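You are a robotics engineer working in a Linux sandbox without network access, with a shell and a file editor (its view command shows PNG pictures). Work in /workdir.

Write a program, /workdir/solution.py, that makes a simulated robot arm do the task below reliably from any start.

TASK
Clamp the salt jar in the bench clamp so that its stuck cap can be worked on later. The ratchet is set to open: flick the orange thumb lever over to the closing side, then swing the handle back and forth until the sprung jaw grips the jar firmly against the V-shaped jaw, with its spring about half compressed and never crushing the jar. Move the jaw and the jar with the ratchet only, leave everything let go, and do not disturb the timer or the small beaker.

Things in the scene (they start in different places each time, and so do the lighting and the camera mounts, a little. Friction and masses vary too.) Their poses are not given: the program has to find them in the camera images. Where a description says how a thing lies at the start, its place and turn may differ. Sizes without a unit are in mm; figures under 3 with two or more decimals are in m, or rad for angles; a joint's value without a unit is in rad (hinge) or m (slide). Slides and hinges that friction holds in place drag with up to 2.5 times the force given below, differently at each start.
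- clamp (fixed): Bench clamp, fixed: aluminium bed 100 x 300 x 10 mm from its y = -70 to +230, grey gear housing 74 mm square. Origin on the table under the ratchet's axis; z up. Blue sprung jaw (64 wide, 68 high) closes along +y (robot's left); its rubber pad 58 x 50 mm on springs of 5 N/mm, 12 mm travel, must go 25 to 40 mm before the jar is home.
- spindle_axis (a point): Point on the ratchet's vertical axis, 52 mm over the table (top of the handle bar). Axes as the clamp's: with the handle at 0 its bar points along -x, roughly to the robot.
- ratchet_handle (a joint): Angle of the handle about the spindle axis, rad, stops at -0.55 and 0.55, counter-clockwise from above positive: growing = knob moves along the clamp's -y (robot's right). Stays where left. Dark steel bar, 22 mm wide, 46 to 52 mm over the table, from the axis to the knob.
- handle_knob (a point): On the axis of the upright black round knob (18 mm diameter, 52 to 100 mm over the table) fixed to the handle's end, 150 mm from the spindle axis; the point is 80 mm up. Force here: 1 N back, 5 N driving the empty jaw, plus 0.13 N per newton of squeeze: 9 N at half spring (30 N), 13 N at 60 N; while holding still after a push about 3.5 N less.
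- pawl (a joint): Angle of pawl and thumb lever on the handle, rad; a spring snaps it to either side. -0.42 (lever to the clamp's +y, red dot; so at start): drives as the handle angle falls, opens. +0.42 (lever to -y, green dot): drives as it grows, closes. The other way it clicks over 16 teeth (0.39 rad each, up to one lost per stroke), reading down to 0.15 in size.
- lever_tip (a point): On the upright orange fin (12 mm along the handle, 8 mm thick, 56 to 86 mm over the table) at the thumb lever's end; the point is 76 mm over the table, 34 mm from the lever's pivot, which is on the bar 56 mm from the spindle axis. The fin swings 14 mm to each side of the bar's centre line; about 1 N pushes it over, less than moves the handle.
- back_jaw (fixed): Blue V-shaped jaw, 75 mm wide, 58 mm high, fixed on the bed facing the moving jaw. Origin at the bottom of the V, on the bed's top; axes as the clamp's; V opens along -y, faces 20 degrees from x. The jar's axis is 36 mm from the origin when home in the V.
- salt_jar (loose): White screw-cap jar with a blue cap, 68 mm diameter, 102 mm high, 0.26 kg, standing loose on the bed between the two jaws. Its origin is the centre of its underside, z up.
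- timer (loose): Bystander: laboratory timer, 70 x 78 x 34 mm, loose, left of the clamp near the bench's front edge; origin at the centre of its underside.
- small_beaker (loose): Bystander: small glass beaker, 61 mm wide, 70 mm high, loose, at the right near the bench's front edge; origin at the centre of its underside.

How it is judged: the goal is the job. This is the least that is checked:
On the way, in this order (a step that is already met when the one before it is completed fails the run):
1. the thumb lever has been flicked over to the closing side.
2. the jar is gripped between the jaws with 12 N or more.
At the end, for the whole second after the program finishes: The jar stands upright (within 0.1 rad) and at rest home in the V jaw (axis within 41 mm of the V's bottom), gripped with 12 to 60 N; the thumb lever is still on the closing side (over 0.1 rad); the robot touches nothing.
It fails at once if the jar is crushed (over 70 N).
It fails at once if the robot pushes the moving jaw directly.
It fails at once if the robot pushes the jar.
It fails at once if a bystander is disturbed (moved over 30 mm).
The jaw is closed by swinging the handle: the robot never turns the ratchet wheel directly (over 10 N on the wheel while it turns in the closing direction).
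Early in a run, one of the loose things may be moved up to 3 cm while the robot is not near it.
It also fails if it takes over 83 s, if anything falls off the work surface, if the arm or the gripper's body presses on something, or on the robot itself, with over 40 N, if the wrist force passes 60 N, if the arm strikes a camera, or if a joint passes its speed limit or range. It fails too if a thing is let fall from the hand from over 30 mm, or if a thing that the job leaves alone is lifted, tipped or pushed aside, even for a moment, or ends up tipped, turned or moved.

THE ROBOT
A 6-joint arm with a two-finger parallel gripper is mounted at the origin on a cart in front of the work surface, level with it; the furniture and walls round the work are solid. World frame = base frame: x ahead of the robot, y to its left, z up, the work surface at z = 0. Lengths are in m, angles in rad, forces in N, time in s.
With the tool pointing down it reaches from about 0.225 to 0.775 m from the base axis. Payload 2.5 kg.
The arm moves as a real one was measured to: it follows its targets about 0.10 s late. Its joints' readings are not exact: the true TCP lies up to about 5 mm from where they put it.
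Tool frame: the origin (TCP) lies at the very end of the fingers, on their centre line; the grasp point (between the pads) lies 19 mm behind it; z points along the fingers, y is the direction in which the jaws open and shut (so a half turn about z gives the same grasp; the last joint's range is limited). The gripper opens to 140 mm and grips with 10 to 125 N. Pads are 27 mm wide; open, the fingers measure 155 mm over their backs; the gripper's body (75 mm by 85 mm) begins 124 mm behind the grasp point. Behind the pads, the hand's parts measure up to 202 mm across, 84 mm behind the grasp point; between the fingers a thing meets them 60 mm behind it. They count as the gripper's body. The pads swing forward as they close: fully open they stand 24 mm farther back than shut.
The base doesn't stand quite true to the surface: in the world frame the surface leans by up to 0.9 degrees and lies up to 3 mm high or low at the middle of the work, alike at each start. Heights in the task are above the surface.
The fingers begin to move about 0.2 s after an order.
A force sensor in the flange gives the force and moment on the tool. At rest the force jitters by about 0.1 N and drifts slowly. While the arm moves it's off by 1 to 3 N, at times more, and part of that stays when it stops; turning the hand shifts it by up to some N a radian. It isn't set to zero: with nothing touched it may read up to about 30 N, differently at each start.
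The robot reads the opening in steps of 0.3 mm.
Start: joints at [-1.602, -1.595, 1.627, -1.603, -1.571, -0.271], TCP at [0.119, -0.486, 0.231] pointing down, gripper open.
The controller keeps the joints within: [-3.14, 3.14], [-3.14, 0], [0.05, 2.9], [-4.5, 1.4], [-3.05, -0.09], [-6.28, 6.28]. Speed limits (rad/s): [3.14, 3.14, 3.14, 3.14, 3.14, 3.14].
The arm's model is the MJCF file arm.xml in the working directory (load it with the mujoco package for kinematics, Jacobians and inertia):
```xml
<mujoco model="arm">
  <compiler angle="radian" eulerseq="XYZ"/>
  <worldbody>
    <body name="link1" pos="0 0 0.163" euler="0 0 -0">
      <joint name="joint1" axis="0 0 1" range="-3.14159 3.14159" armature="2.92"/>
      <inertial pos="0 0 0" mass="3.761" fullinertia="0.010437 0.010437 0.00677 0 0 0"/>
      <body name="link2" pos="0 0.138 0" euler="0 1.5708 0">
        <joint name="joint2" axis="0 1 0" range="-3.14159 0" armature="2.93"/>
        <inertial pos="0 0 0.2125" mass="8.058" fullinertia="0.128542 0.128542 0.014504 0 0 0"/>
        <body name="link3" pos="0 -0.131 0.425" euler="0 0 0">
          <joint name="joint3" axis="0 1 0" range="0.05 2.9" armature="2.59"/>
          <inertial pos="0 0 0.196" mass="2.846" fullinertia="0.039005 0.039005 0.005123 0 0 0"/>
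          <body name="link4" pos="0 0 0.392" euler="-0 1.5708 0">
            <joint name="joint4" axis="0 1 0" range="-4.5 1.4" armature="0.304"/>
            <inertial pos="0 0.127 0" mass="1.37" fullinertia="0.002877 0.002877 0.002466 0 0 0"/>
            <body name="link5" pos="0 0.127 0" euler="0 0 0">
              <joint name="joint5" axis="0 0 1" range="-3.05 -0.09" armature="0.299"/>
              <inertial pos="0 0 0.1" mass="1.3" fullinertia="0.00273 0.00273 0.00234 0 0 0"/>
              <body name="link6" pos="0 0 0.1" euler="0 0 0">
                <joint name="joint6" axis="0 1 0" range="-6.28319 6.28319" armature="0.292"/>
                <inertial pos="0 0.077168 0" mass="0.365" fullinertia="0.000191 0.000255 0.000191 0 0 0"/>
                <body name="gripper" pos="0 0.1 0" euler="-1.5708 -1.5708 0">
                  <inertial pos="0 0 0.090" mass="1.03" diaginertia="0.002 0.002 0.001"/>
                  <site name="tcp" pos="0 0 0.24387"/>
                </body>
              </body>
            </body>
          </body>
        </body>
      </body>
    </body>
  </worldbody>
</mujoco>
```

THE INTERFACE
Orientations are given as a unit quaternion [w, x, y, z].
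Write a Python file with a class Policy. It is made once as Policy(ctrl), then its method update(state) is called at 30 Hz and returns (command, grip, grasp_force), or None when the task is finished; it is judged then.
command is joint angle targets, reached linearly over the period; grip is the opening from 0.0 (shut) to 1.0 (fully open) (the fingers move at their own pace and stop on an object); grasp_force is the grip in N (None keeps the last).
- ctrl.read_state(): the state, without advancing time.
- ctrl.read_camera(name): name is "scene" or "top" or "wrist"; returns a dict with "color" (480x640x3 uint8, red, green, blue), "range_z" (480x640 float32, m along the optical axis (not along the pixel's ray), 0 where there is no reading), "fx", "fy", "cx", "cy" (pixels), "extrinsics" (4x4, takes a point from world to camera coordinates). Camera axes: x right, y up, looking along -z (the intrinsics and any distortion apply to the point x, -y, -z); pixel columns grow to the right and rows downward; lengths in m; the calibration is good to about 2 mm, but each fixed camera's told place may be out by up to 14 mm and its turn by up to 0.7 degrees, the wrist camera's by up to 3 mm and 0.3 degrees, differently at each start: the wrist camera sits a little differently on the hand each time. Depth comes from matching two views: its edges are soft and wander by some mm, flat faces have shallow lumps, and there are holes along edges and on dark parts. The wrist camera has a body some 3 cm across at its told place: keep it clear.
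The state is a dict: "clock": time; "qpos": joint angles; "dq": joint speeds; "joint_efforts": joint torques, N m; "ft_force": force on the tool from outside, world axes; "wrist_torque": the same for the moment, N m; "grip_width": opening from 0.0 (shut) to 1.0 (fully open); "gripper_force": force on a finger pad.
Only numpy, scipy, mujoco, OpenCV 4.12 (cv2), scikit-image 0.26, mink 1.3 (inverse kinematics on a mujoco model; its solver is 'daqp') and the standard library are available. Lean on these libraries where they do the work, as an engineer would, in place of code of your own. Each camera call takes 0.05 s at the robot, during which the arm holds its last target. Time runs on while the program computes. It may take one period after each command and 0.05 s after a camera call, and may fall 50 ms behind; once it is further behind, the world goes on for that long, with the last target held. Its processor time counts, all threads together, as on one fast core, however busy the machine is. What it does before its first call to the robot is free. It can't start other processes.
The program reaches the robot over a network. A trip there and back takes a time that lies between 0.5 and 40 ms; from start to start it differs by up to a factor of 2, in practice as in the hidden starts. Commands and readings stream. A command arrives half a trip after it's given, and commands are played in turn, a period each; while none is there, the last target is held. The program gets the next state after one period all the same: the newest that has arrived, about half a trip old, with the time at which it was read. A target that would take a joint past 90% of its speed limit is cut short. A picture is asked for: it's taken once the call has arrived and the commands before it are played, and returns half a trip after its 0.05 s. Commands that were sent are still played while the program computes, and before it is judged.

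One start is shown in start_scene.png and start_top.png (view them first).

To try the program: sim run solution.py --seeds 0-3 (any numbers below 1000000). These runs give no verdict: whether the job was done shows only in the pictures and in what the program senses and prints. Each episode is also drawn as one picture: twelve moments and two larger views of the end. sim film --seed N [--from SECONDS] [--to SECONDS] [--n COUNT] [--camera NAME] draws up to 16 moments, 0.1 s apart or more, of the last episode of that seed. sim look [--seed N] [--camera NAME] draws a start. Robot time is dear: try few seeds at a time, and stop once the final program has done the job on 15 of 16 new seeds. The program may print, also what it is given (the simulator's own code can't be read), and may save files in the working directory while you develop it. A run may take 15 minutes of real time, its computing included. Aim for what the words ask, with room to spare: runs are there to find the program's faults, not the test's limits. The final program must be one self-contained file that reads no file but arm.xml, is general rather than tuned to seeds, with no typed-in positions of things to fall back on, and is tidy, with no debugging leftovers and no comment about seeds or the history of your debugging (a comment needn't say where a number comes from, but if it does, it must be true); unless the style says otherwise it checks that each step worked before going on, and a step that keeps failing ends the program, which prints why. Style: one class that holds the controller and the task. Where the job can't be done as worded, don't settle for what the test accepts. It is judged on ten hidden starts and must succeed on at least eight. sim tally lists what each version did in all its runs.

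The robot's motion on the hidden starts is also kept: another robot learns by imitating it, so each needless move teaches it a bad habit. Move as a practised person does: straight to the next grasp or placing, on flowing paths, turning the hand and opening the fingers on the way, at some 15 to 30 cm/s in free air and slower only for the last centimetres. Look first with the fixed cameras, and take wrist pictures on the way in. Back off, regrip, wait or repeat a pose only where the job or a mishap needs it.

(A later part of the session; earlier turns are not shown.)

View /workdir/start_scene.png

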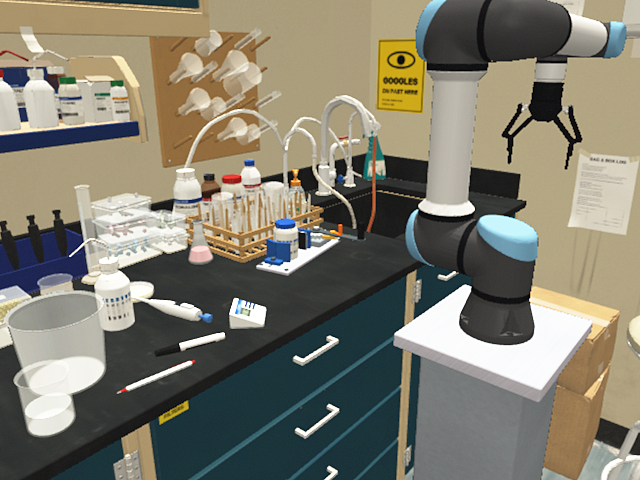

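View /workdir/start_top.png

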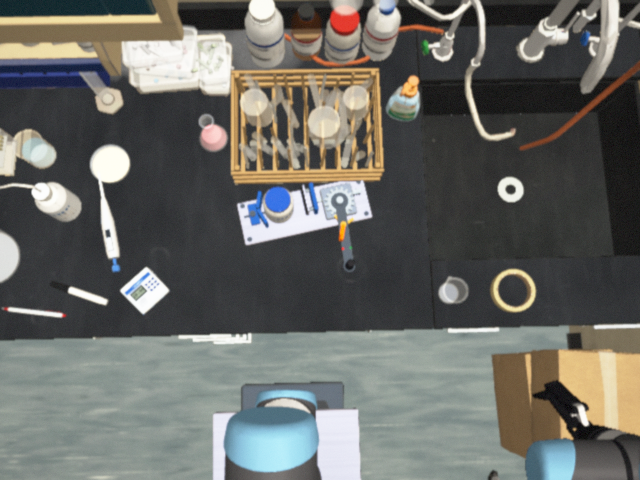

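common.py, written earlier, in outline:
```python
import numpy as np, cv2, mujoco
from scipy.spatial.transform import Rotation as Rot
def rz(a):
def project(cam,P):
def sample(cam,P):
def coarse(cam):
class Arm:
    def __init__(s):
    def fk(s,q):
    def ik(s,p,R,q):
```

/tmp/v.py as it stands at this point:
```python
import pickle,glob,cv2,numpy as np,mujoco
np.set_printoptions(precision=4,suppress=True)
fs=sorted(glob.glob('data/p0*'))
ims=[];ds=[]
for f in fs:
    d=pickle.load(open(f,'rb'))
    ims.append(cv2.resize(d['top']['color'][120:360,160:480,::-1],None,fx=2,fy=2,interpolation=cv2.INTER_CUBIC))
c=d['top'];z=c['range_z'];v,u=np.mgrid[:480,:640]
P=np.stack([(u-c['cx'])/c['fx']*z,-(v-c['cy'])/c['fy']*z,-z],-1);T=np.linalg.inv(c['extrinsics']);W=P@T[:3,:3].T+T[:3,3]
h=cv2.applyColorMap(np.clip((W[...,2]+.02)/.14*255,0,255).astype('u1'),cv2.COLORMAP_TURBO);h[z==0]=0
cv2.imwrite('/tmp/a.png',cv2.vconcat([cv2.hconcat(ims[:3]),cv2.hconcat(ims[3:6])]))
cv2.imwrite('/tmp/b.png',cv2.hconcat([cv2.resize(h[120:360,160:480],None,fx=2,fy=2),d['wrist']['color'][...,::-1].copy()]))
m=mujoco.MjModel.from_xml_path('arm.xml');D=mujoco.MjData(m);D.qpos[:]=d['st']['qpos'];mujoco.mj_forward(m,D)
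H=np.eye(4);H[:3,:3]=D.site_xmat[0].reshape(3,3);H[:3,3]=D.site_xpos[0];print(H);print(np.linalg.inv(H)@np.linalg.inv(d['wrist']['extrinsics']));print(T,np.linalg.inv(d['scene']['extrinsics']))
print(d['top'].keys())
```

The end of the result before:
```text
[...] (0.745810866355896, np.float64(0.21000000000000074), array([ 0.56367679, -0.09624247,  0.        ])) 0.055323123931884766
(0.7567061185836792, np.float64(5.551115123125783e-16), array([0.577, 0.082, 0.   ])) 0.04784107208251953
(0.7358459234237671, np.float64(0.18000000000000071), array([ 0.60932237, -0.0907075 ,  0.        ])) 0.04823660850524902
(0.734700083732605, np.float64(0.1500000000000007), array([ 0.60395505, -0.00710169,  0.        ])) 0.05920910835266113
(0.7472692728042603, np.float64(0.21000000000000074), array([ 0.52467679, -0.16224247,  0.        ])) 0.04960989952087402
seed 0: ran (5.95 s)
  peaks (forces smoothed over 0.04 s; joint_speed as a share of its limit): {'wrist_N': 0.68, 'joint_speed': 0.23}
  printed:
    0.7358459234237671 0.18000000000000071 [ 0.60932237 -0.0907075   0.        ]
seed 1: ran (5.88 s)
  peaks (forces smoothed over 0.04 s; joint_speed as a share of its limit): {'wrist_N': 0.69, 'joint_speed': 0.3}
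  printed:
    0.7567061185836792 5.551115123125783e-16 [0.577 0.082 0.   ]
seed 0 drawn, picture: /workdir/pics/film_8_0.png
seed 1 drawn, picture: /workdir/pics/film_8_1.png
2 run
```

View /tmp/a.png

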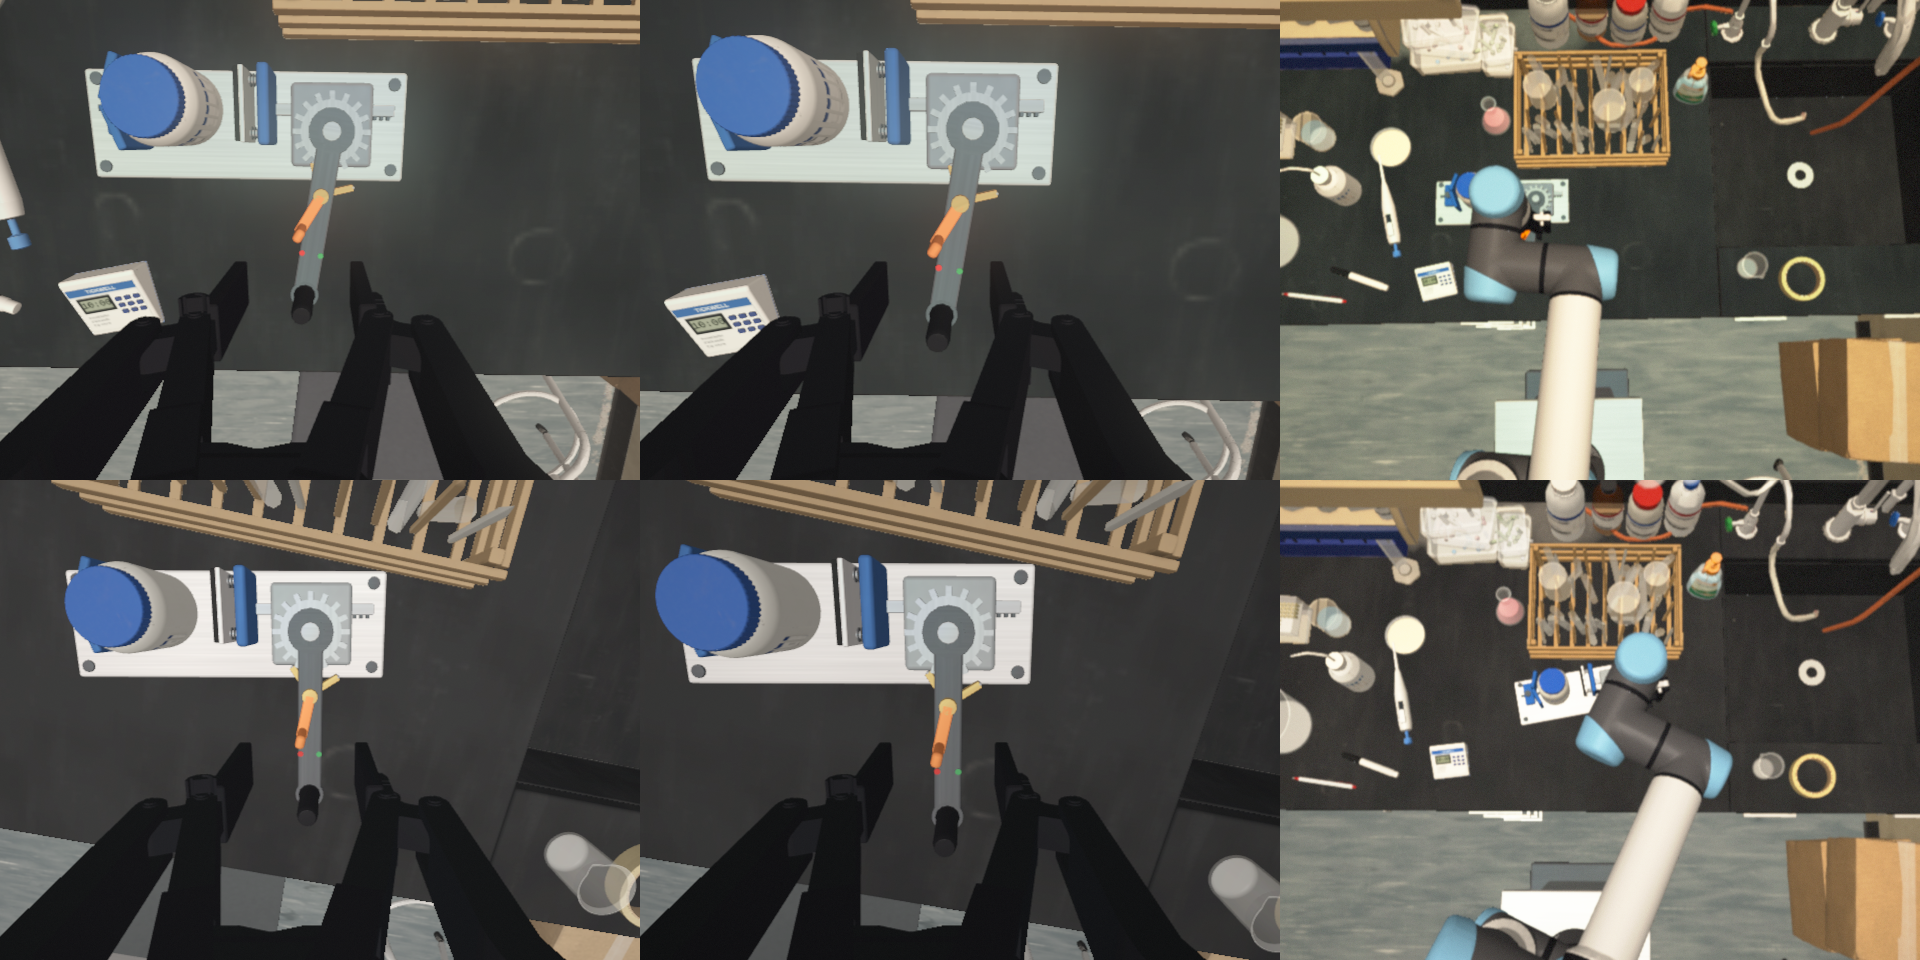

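```bash
cd /workdir; cat > /tmp/v.py <<'E'
import sys;sys.path.insert(0,'/workdir')
from common import *
import glob,pickle
D=[pickle.load(open(f,'rb')) for f in sorted(glob.glob('data/p1*'))]
rows=[]
for a,o,out in D:
    c=out[1]['wrist'];z=c['range_z'];v,u=np.mgrid[:480,:640]
    P=np.stack([(u-c['cx'])/c['fx']*z,-(v-c['cy'])/c['fy']*z,-z],-1);T=np.linalg.inv(c['extrinsics']);W=P@T[:3,:3].T+T[:3,3]
    h=cv2.applyColorMap(np.clip((W[...,2]+.01)/.13*255,0,255).astype('u1'),cv2.COLORMAP_TURBO);h[z==0]=0
    rows.append(cv2.hconcat([cv2.resize(i[30:210,170:430],None,fx=3.6,fy=3.6,interpolation=cv2.INTER_CUBIC) for i in (c['color'][...,::-1],h)]))
    L=(W-o)@rz(a)
    for nm,m in dict(bed=(abs(L[...,0]+.04)<.005)&(abs(L[...,1]-.09)<.04)&(L[...,2]<.03),hub=(np.hypot(L[...,0],L[...,1])<.012),table=(abs(L[...,0]+.09)<.02)&(abs(L[...,1]-.09)<.04)&(L[...,2]<.03)).items():
        print(nm,np.percentile(W[m&(z>0)][:,2],[10,50,90]))
    print(c['color'].max(), np.linalg.inv(c['extrinsics'])[:3,3])
cv2.imwrite('/tmp/a.png',cv2.vconcat(rows))
E
python3 /tmp/v.py
```

View /tmp/a.png

View /workdir/pics/film_8_0.png

```text
bed [-5.83458773e-03 -8.99829020e-05  4.84505903e-03]
hub [0.03321039 0.039842   0.04762398]
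table [-0.00632676 -0.00532245 -0.00433523]
247 [0.56965981 0.06663794 0.34866963]
bed [0.00528456 0.00622039 0.00718676]
hub [0.0404807  0.04829947 0.05540942]
table [-0.00450392 -0.00358592 -0.00257638]
241 [ 0.60485104 -0.10713692  0.34867136]
```

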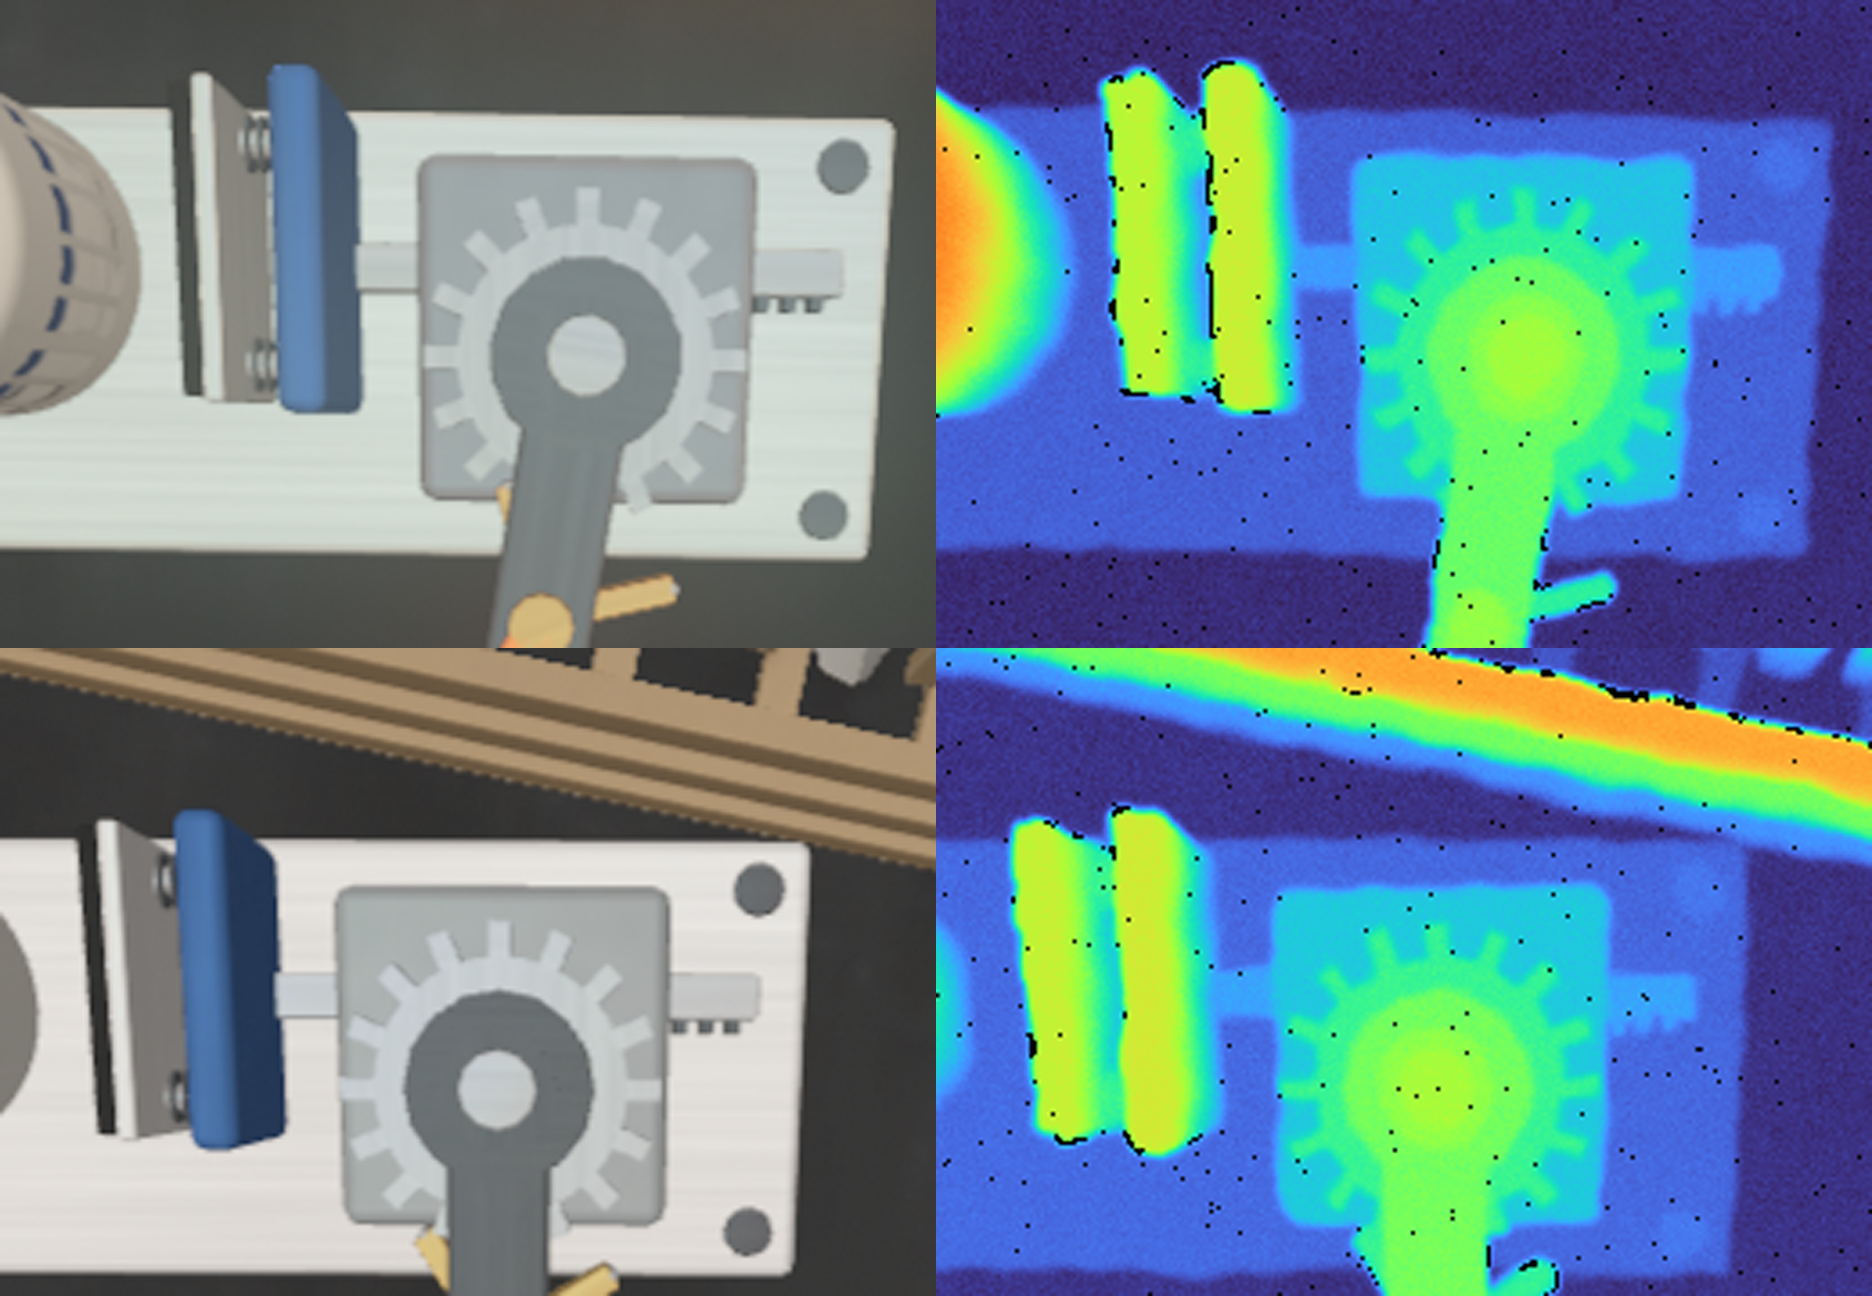

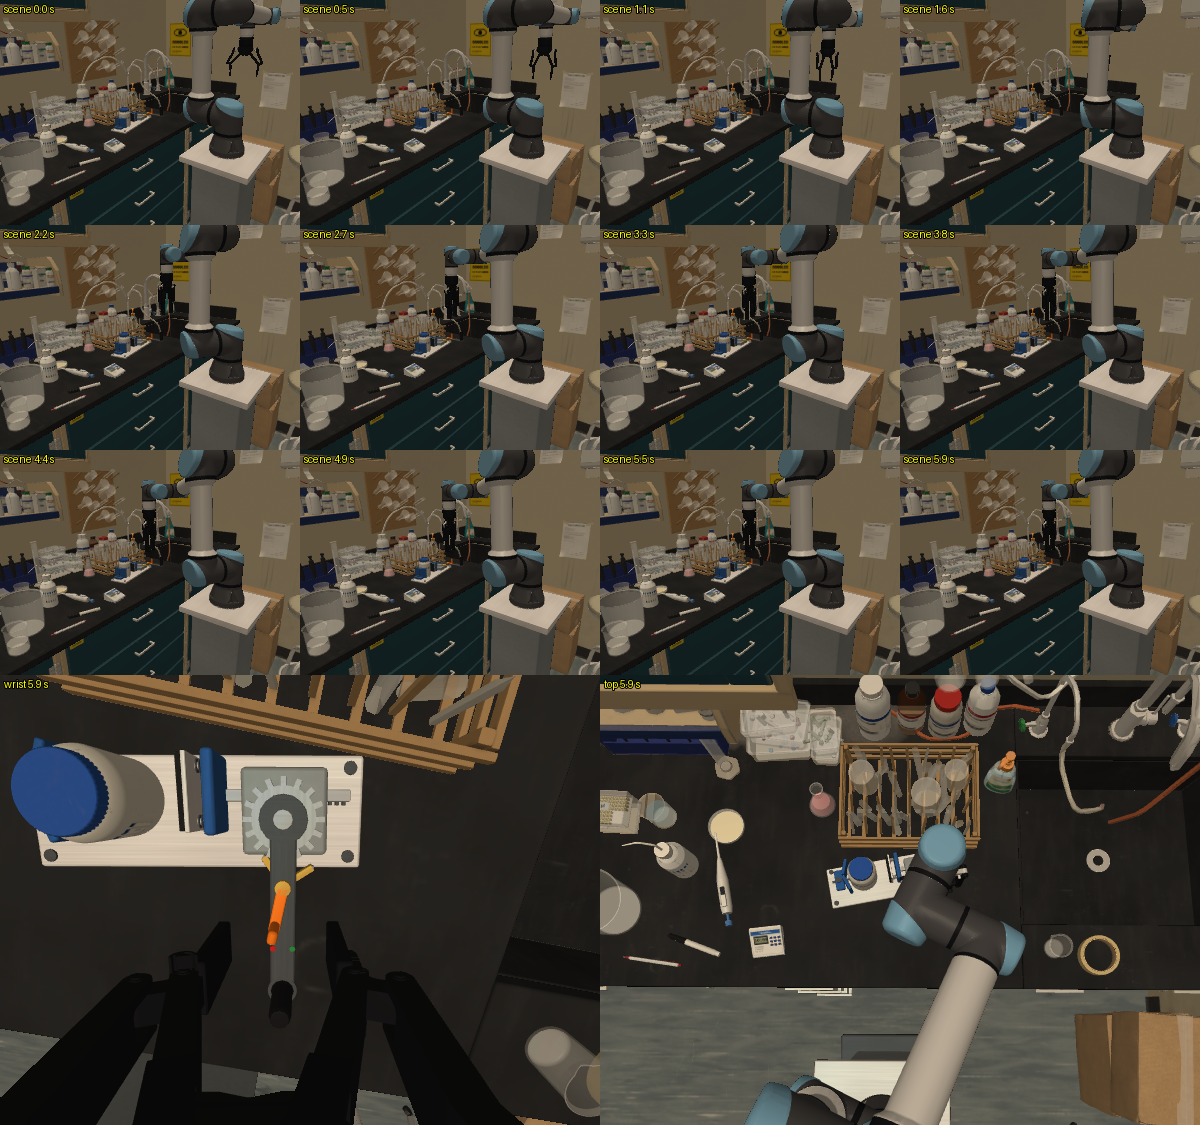

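```bash
cd /workdir; cat > /tmp/v.py <<'E'
import sys;sys.path.insert(0,'/workdir')
from common import *
import glob,pickle
np.set_printoptions(precision=4,suppress=True,linewidth=200)
D=[pickle.load(open(f,'rb')) for f in sorted(glob.glob('data/p1*'))]
def cloud(c):
    z=c['range_z'];v,u=np.mgrid[:480,:640]
    P=np.stack([(u-c['cx'])/c['fx']*z,-(v-c['cy'])/c['fy']*z,-z],-1);T=np.linalg.inv(c['extrinsics']);W=P@T[:3,:3].T+T[:3,3];W[z==0]=np.nan;return W
def back(c,uv,h):
    T=np.linalg.inv(c['extrinsics']);d=T[:3,:3]@[(uv[0]-c['cx'])/c['fx'],-(uv[1]-c['cy'])/c['fy'],-1];return T[:3,3]+d*(h-T[2,3])/d[2]
rows=[]
for (a,o,out),hub in zip(D,[(170+587/3.6-.36,30+355/3.6-.36),(170+497/3.6-.36,30+(1089-648)/3.6-.36)]):
    c=out[1]['wrist'];W=cloud(c);L=(W-o)@rz(a)
    m=(abs(L[...,0]+.03)<.12)&(abs(L[...,1]-.05)<.2)&(abs(L[...,2]+.004)<.004)
    pl=np.linalg.lstsq(np.c_[L[m][:,:2],np.ones(m.sum())],L[m][:,2],rcond=None)[0];print(pl)
    z0=pl[2];O=back(c,hub,z0+.055);O[2]=z0;print(O,o)
    if a<.1:a-=.012
    else:a+=-.003
    L=(W-O)@rz(a)
    for nm,(x,y) in dict(hub=(0,0),ring=(.014,0),hous=(.03,.03),bed=(-.025,.06),bed2=(0,-.06)).items():
        m=np.hypot(L[...,0]-x,L[...,1]-y)<.003;print(nm,np.median(L[m][:,2]))
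    for y in np.arange(.05,.09,.002):
        m=(abs(L[...,0]-.02)<.02)&(abs(L[...,1]-y)<.001);print(round(y,3),np.round(np.percentile(L[m][:,2],80),4) if m.any() else '',end='; ')
    r=[]
    for h in (.01,.052,.078):
        s=.0004;X,Y=np.meshgrid(np.arange(.08,-.18,-s),np.arange(.16,-.08,-s),indexing='ij')
        im=sample(c,np.stack([X,Y,0*X+h],-1)@rz(a).T+O)[...,::-1].copy()
        for k in range(0,im.shape[0],25):
            for j in range(0,im.shape[1],25): cv2.circle(im,(j,k),2 if (k==200 or j==400) else 1,(0,0,255),-1)
        r.append(im[:650,:600])
    rows.append(cv2.hconcat(r))
cv2.imwrite('/tmp/a.png',cv2.vconcat(rows))
E
python3 /tmp/v.py
```

View /tmp/a.png

```text
[-0.0029 -0.0022 -0.0053]
[ 0.581   0.0619 -0.0053] [0.577 0.082 0.   ]
hub 0.05994651369177066
ring 0.05260976527520121
hous 0.029623815970771943
bed 0.01011364773504379
bed2 0.010198163801706333
0.05 0.0511; 0.052 0.0659; 0.054 0.0682; 0.056 0.0687; 0.058 0.0683; 0.06 0.0667; 0.062 0.0594; 0.064 0.0518; 0.066 0.0441; 0.068 0.0419; 0.07 0.0487; 0.072 0.0639; 0.074 0.0662; 0.076 0.0656; 0.078 0.0649; 0.08 0.0627; 0.082 0.0559; 0.084 0.0472; 0.086 0.0432; 0.088 0.0364; [-0.0018  0.0027 -0.0039]
[ 0.5967 -0.0947 -0.0039] [ 0.6093 -0.0907  0.    ]
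hub 0.05990102902411448
ring 0.05226578427409084
hous 0.029945291924455164
bed 0.009967454555140143
bed2 0.009892730499055535
0.05 0.0561; 0.052 0.0671; 0.054 0.0686; 0.056 0.0687; 0.058 0.0684; 0.06 0.0661; 0.062 0.0606; 0.064 0.0548; 0.066 0.0475; 0.068 0.0426; 0.07 0.0604; 0.072 0.066; 0.074 0.0665; 0.076 0.0659; 0.078 0.0652; 0.08 0.0626; 0.082 0.0555; 0.084 0.0517; 0.086 0.0452; 0.088 0.0395;
```

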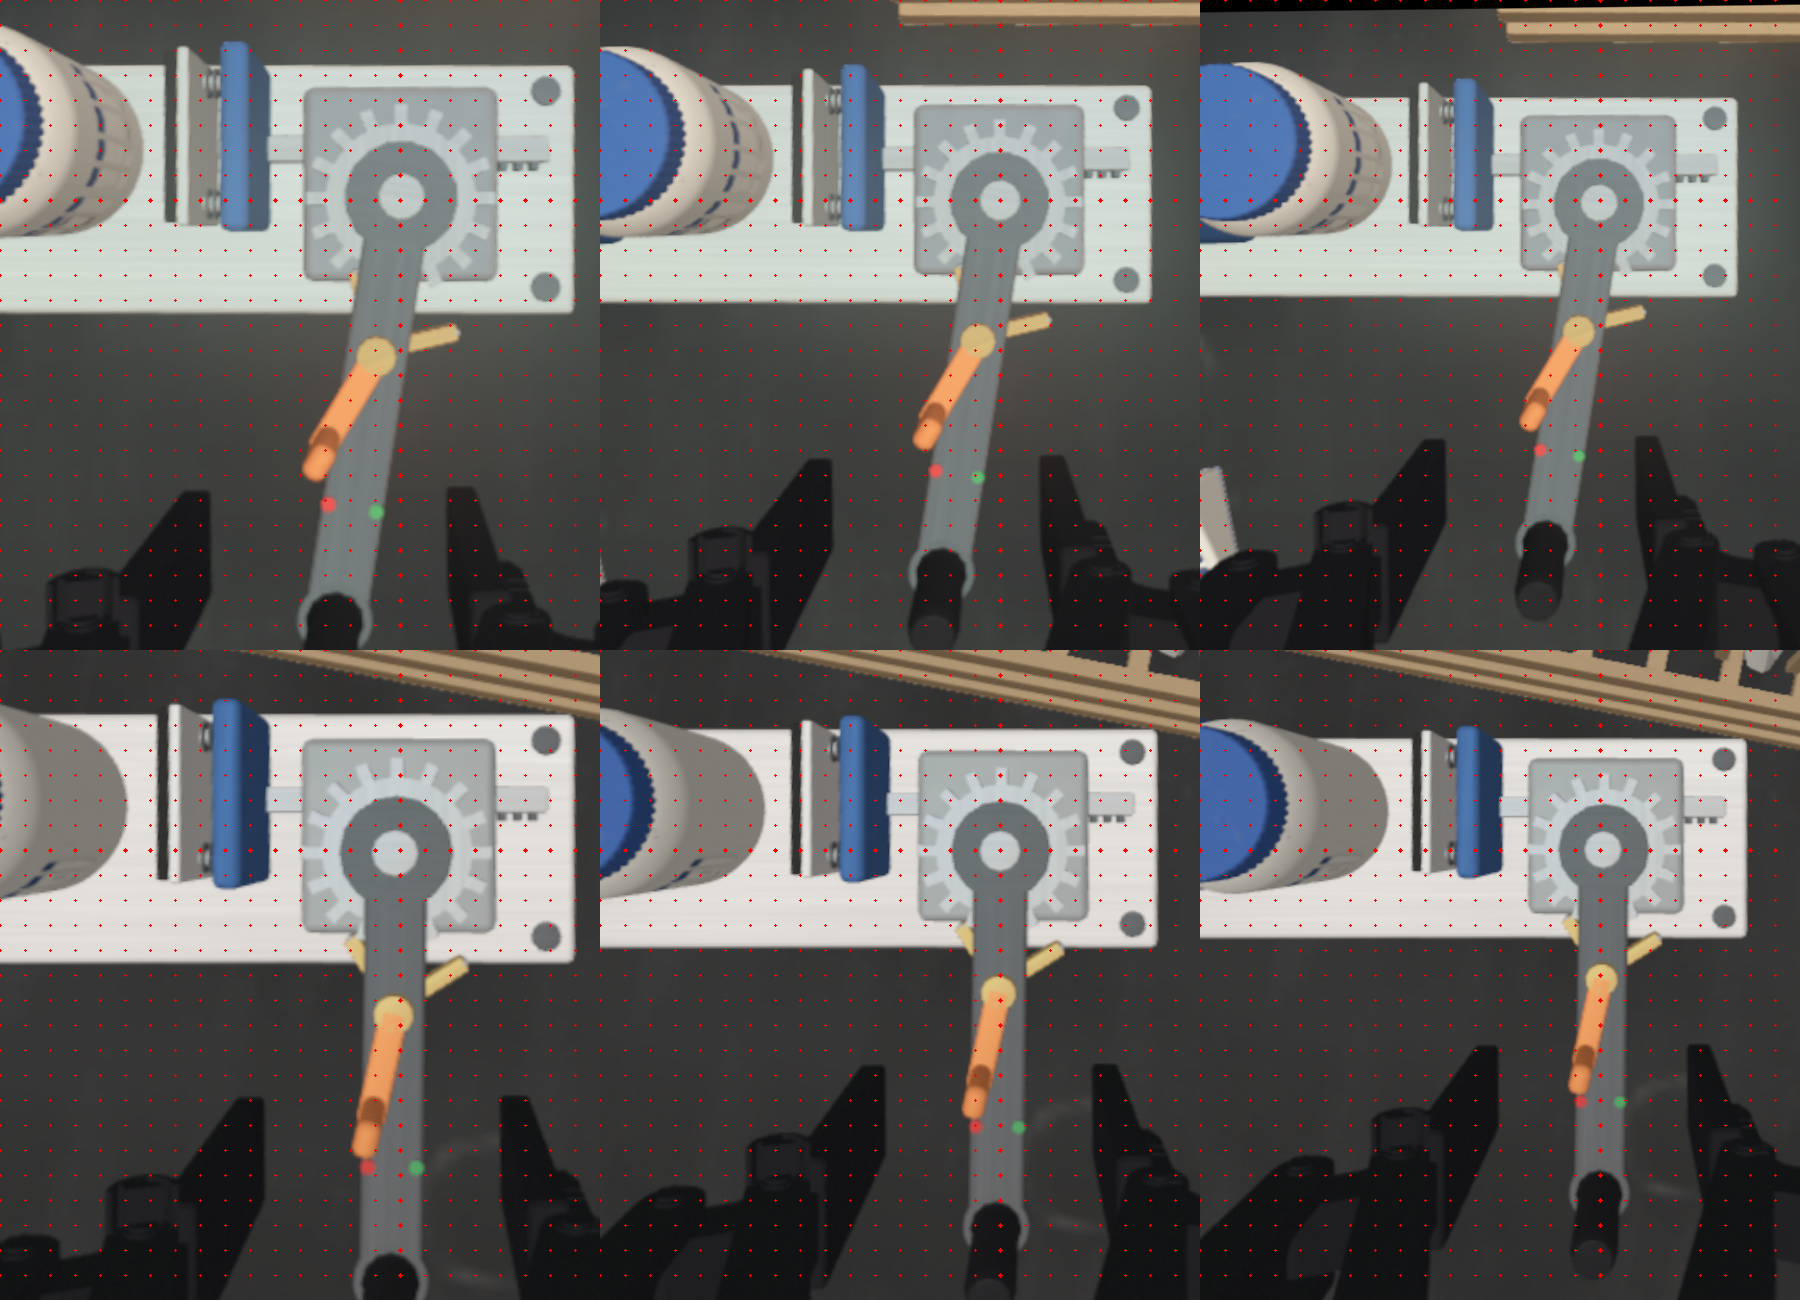

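```bash
cd /workdir; cat > base.py <<'E'
"""Clamps the salt jar: flicks the ratchet's thumb lever over, then works the handle
until the wrist camera shows the sprung pad half compressed.

Frames: the clamp frame has its origin on the table under the ratchet's axis; the
handle frame is the clamp frame turned by the handle's angle (the bar lies along -x).
"""
import cv2
import mink
import mujoco
import numpy as np
from scipy.interpolate import BSpline
from scipy.ndimage import gaussian_filter1d
from scipy.spatial.transform import Rotation, Slerp

DT = 1 / 30
FULL_OPENING = 0.140
PAD_BEHIND_TCP = 0.019

# The clamp, in the clamp frame.
BED_TOP, BED_CENTRE, BED_HALF = 0.010, (0.005, 0.080), (0.050, 0.150)
HUB_TOP, HUB_RADIUS = 0.060, 0.008
BAR_TOP, DOT_RADIUS, KNOB_RADIUS = 0.052, 0.111, 0.150
LEVER_PIVOT, LEVER_LENGTH, FIN_TOP = 0.056, 0.034, 0.086
TOOTH = 2 * np.pi / 16

# The hand. It leans back, and on the knob is turned a little, to keep the jaws in view.
LEAN, SKEW = 0.38, -0.25
STRADDLE = 0.056
GRIP_FORCE = 30.0
SWING = 0.48


def turn(angle):
    return Rotation.from_rotvec([0, 0, angle])


class Policy:
    def __init__(self, ctrl):
        self.ctrl = ctrl
        model = mujoco.MjModel.from_xml_path("arm.xml")
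        self.arm = mink.Configuration(model)
        self.tcp_task = mink.FrameTask("tcp", "site", position_cost=1.0, orientation_cost=0.3)
        self.opening = FULL_OPENING
        self.steps = self.job()

    def update(self, state):
        self.state = state
        try:
            target = next(self.steps)
        except StopIteration:
            return None
        except RuntimeError as failure:
            print(f"Giving up: {failure}")
            return None
        return target, self.opening / FULL_OPENING, GRIP_FORCE

    # ------------------------------------------------------------------ motion

    def tcp(self, qpos):
        self.arm.update(qpos)
        pose = self.arm.get_transform_frame_to_world("tcp", "site")
        return pose.translation(), Rotation.from_matrix(pose.rotation().as_matrix())

    def command(self, position, rotation):
        self.pose = position, rotation
        self.arm.update(self.target)
        self.tcp_task.set_target(mink.SE3.from_rotation_and_translation(
            mink.SO3.from_matrix(rotation.as_matrix()), position))
        for _ in range(3):
            self.arm.integrate_inplace(mink.solve_ik(self.arm, [self.tcp_task], DT, "daqp", 1e-9), DT)
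        self.target = self.arm.q.copy()
        return self.target

    def hold(self, seconds):
        for _ in range(round(seconds / DT)):
            yield self.target

    @staticmethod
    def progress(length, speed, ramp_up=0.25, ramp_down=0.25):
        """Share of a move done at each period: smooth start, steady speed, smooth stop."""
        duration = max(length / speed + (ramp_up + ramp_down) / 2, 0.3)
        t = (np.arange(int(np.ceil(duration / DT))) + 0.5) * DT
        ease = lambda x: 1 - np.cos(np.pi * np.clip(x, 0, 1))
        done = np.cumsum(ease(t / ramp_up) * ease((t[-1] + DT / 2 - t) / ramp_down))
        return done / done[-1]

    def glide(self, points, rotation, speed, ramp_up=0.25, ramp_down=0.25):
        """Moves the TCP to the last of the points, rounding the corners at the others."""
        points = np.vstack([self.pose[0], points])
        degree = min(2, len(points) - 1)
        knots = np.r_[[0] * degree, np.linspace(0, 1, len(points) - degree + 1), [1] * degree]
        path = BSpline(knots, points, degree)(np.linspace(0, 1, 200))
        along = np.r_[0, np.cumsum(np.linalg.norm(np.diff(path, axis=0), axis=1))]
        turning = Slerp([0, 1], Rotation.concatenate([self.pose[1], rotation]))
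        for share in self.progress(along[-1], speed, ramp_up, ramp_down):
            position = np.array([np.interp(share * along[-1], along, axis) for axis in path.T])
            yield self.command(position, turning(share))

    def world(self, points, angle=0.0):
        """World place of points given in the clamp frame turned by the angle."""
        return np.asarray(points) @ (self.axes * turn(angle)).as_matrix().T + self.origin

    def hand(self, angle):
        """The leaning hand's orientation, heading at the angle in the clamp frame."""
        return self.axes * turn(angle) * Rotation.from_euler("xy", [np.pi, -LEAN])

    def knob_pose(self, angle):
        rotation = self.hand(angle + SKEW)
        return self.world([-KNOB_RADIUS, 0, 0.086], angle) + rotation.apply([0, 0, PAD_BEHIND_TCP]), rotation

    def swing(self, end, speed):
        start = self.angle
        for share in self.progress(abs(end - start) * KNOB_RADIUS, speed):
            self.angle = start + share * (end - start)
            yield self.command(*self.knob_pose(self.angle))

    # ------------------------------------------------------------------ vision

    def view(self, picture, xs, ys, height, angle=0.0):
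        """The picture's colours on a level grid in the clamp frame turned by the angle."""
        x, y = np.meshgrid(xs, ys, indexing="ij")
        return self.colours(picture, self.world(np.stack([x, y, np.full_like(x, height)], -1), angle))

    @staticmethod
    def colours(picture, points):
        to_camera = picture["extrinsics"]
        p = points @ to_camera[:3, :3].T + to_camera[:3, 3]
        column = picture["cx"] - picture["fx"] * p[..., 0] / p[..., 2]
        row = picture["cy"] + picture["fy"] * p[..., 1] / p[..., 2]
        return cv2.remap(picture["color"], column.astype(np.float32), row.astype(np.float32),
                         cv2.INTER_LINEAR).astype(np.float32)

    def find_bed(self, picture):
        """Rough clamp frame from the top camera: the bed is a pale rectangle on the dark bench."""
        self.origin, self.axes = np.zeros(3), Rotation.identity()
        cell, half = 0.003, 60
        xs, ys = np.arange(0.2, 0.9, cell), np.arange(-0.5, 0.55, cell)
        pale = np.clip((self.view(picture, xs, ys, BED_TOP).min(-1) - 90) / 60, 0, 1)
        span = np.arange(-half, half + 1) * cell
        grid = np.stack(np.meshgrid(span, span, indexing="ij"), -1)
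        matches = []
        for yaw in np.arange(-0.6, 0.61, 0.03):
            outside = (np.abs(grid @ turn(yaw).as_matrix()[:2, :2]) - BED_HALF).max(-1)
            rim, surround = np.abs(outside + 0.006) < 0.006, np.abs(outside - 0.006) < 0.006
            outline = (rim / rim.sum() - surround / surround.sum()).astype(np.float32)
            _, score, _, (j, i) = cv2.minMaxLoc(cv2.matchTemplate(pale, outline, cv2.TM_CCORR))
            matches.append((score, yaw, xs[i + half], ys[j + half]))
        score, yaw, x, y = max(matches)
        if score < 0.45:
            return False
        self.axes = turn(yaw)
        self.origin = np.array([x, y, 0]) - self.axes.apply([*BED_CENTRE, 0])
        return True

    def level(self, picture):
        """Lays the clamp frame on the table as the depth picture shows it."""
        row, column = np.mgrid[:480:4, :640:4]
        depth = picture["range_z"][::4, ::4]
        rays = np.stack([(column - picture["cx"]) / picture["fx"],
                         (picture["cy"] - row) / picture["fy"], -np.ones_like(depth)], -1)
        to_camera = picture["extrinsics"]
        points = ((rays * depth[..., None])[depth > 0] - to_camera[:3, 3]) @ to_camera[:3, :3]
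        points = self.axes.inv().apply(points - self.origin)
        points = points[(np.abs(points - [-0.04, 0.04, 0]) < [0.14, 0.20, 0.02]).all(1)]
        if len(points) < 500:
            return False
        terms = np.c_[points[:, :2], np.ones(len(points))]
        plane = np.array([0, 0, np.percentile(points[:, 2], 35)])
        for tolerance in (0.005, 0.003, 0.002):
            on_table = np.abs(terms @ plane - points[:, 2]) < tolerance
            plane = np.linalg.lstsq(terms[on_table], points[on_table, 2], rcond=None)[0]
        self.origin = self.world([0, 0, plane[2]])
        self.axes = self.axes * Rotation.from_rotvec([plane[1], -plane[0], 0])
        return True

    def find_hub(self, picture):
        """Moves the clamp frame under the spindle's cap, a pale disc on the dark handle."""
        cell, half = 0.0005, 32
        span = np.arange(-0.05, 0.05, cell)
        grey = self.view(picture, span, span, HUB_TOP).mean(-1)
        radius = np.hypot(*np.mgrid[-half:half + 1, -half:half + 1]) * cell
        disc = np.clip((HUB_RADIUS - radius) / 0.001 + 0.5, 0, 1).astype(np.float32)
        _, score, _, (j, i) = cv2.minMaxLoc(cv2.matchTemplate(grey, disc, cv2.TM_CCOEFF_NORMED))
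        self.scores['hub']=score
        if score < 0.6:
            return False
        self.origin = self.world([span[i + half], span[j + half], 0])
        return True

    def square_to_bed(self, picture):
        """Turns the clamp frame to the bed's near edge."""
        xs = BED_CENTRE[0] - BED_HALF[0] + np.arange(-0.015, 0.015, 0.0005)
        ys = np.r_[np.arange(-0.06, -0.04, 0.002), np.arange(0.04, 0.2, 0.002)]
        rise = gaussian_filter1d(self.view(picture, xs, ys, BED_TOP).min(-1), 2, axis=0, order=1)
        edge = np.c_[xs[rise.argmax(0)], ys]
        dx, dy, x, y = cv2.fitLine(1000 * edge.astype(np.float32), cv2.DIST_L1, 0, 0.01, 0.001).ravel()
        on_line = np.abs((1000 * edge - [x, y]) @ [dy, -dx]) < 1.0
        self.scores['bed']=on_line.mean(), x-y*dx/dy
        if on_line.mean() < 0.6:
            return False
        self.axes = self.axes * turn(-np.arctan(dx / dy))
        return True

    def handle_angle(self, picture):
        """From the red and the green dot on the bar; None if they aren't seen."""
        angles, radii = np.arange(-0.7, 0.7, 0.004), DOT_RADIUS + np.arange(-0.006, 0.006, 0.0005)
        a, r = np.meshgrid(angles, radii, indexing="ij")
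        ring = self.world(np.stack([-r * np.cos(a), -r * np.sin(a), np.full_like(a, BAR_TOP)], -1))
        red, green, blue = np.moveaxis(self.colours(picture, ring), -1, 0)
        greenness = cv2.GaussianBlur(green - np.maximum(red, blue), (0, 0), 2)
        self.scores['green']=greenness.max(), (r[greenness>.5*greenness.max()]).mean()
        if greenness.max() < 25:
            return None
        return a[greenness > 0.5 * greenness.max()].mean() - 0.0085 / DOT_RADIUS

    def lever_angle(self, picture):
        """The pawl's angle, from the orange top of its lever and fin."""
        angles = np.arange(-0.7, 0.7, 0.01)[:, None]
        reach = np.r_[np.linspace(0.012, 0.024, 7), LEVER_LENGTH + np.linspace(-0.004, 0.004, 7)]
        height = np.r_[[0.059] * 7, [FIN_TOP] * 7] + 0 * angles
        points = np.stack([-LEVER_PIVOT - reach * np.cos(angles), -reach * np.sin(angles), height], -1)
        red, _, blue = np.moveaxis(self.colours(picture, self.world(points, self.angle)), -1, 0)
        orange = ((red - blue) > 0.35 * red + 15).mean(1)
        self.scores['lever']=orange.max()
        if orange.max() < 0.6:
            return None
        return angles[orange > 0.85 * orange.max()].mean()
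E
cat > exp1.py <<'E'

    def snap(self,tag):
        p=self.ctrl.read_camera('wrist')
        self.pics.append((tag,p,self.origin.copy(),self.axes.as_quat(),getattr(self,'angle',0),self.state));return p
    def job(self):
        import pickle,time
        self.scores={};self.pics=[];self.log=[]
        for t in self.job0():
            self.log.append((self.state,getattr(self,'angle',0),self.tcp(self.state['qpos'])[0],self.pose[0],len(self.pics)))
            yield t
        pickle.dump((self.pics,self.log,self.origin,self.axes.as_quat()),open(f'data/e1_{time.time_ns()}.pkl','wb'))
    def job0(self):
        self.target=self.state['qpos'].copy();self.pose=self.tcp(self.target)
        print(self.find_bed(self.ctrl.read_camera('top')))
        self.opening=STRADDLE
        yield from self.glide([self.world([-.125,0,.14])],self.hand(0),.3,.5,.6)
        yield from self.hold(.1)
        p=self.snap('look')
        print(self.level(p),self.find_hub(p),self.square_to_bed(p))
        self.angle=self.handle_angle(p);print(self.angle,self.lever_angle(p),self.scores,self.origin,self.axes.as_rotvec())
        a=self.angle
        yield from self.glide(self.world([[-.09,.003,.095],[-.085,.003,.071],[-.085,-.003-STRADDLE/2,.071]],a),self.hand(a),.12)
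        yield from self.hold(.1)
        p=self.snap('flick');print(self.handle_angle(p),self.lever_angle(p))
        pos,rot=self.knob_pose(a)
        yield from self.glide([self.world([-.1,0,.071],a),pos],rot,.12)
        yield from self.hold(.1)
        p=self.snap('knob');print(self.handle_angle(p),self.lever_angle(p))
        self.opening=0
        yield from self.hold(1.2)
        p=self.snap('grip');print(self.handle_angle(p),self.lever_angle(p),self.state['grip_width']*140)
        for e in (SWING,-SWING,SWING,-SWING):
            yield from self.swing(e,.12)
            yield from self.hold(.3)
            p=self.snap(f'{e}');print(e,self.handle_angle(p),self.lever_angle(p),self.scores)
E
cat base.py exp1.py > probe2.py; sim run probe2.py --seeds 0
```

```text
seed 0: ran (14.35 s)
  peaks (forces smoothed over 0.04 s; joint_speed as a share of its limit): {'wrist_N': 26.69, 'joint_speed': 0.43}
  printed:
    True
    True True True
    -0.0071699831699824496 -0.16499999999999948 {'hub': 0.7642825245857239, 'bed': (np.float64(1.0), np.float32(-45.678566)), 'green': (np.float32(57.306984), np.float64(0.10977472527472529)), 'lever': np.float64(1.0)} [ 0.59628003 -0.09373823 -0.0046691 ] [0.00805858 0.0016986  0.17642766]
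    0.01836595215905637 0.34500000000000103
    0.0240424710424718 0.2600000000000009
    0.011799894011659443 0.22500000000000087 16.5
    0.48 0.5034234234234246 0.4400000000000011 {'hub': 0.7642825245857239, 'bed': (np.float64(1.0), np.float32(-45.678566)), 'green': (np.float32(57.21468), np.float64(0.10902840909090909)), 'lever': np.float64(1.0)}
    -0.48 -0.46033848133848104 0.355000000000001 {'hub': 0.7642825245857239, 'bed': (np.float64(1.0), np.float32(-45.678566)), 'green': (np.float32(57.12102), np.float64(0.11098809523809522)), 'lever': np.float64(1.0)}
    0.48 0.5034234234234246 0.4400000000000011 {'hub': 0.7642825245857239, 'bed': (np.float64(1.0), np.float32(-45.678566)), 'green': (np.float32(56.75873), np.float64(0.10902840909090909)), 'lever': np.float64(1.0)}
    -0.48 -0.46033848133848104 0.355000000000001 {'hub': 0.7642825245857239, 'bed': (np.float64(1.0), np.float32(-45.678566)), 'green': (np.float32(57.600647), np.float64(0.11098809523809522)), 'lever': np.float64(1.0)}
seed 0 drawn, picture: /workdir/pics/film_9_0.png
1 run
```

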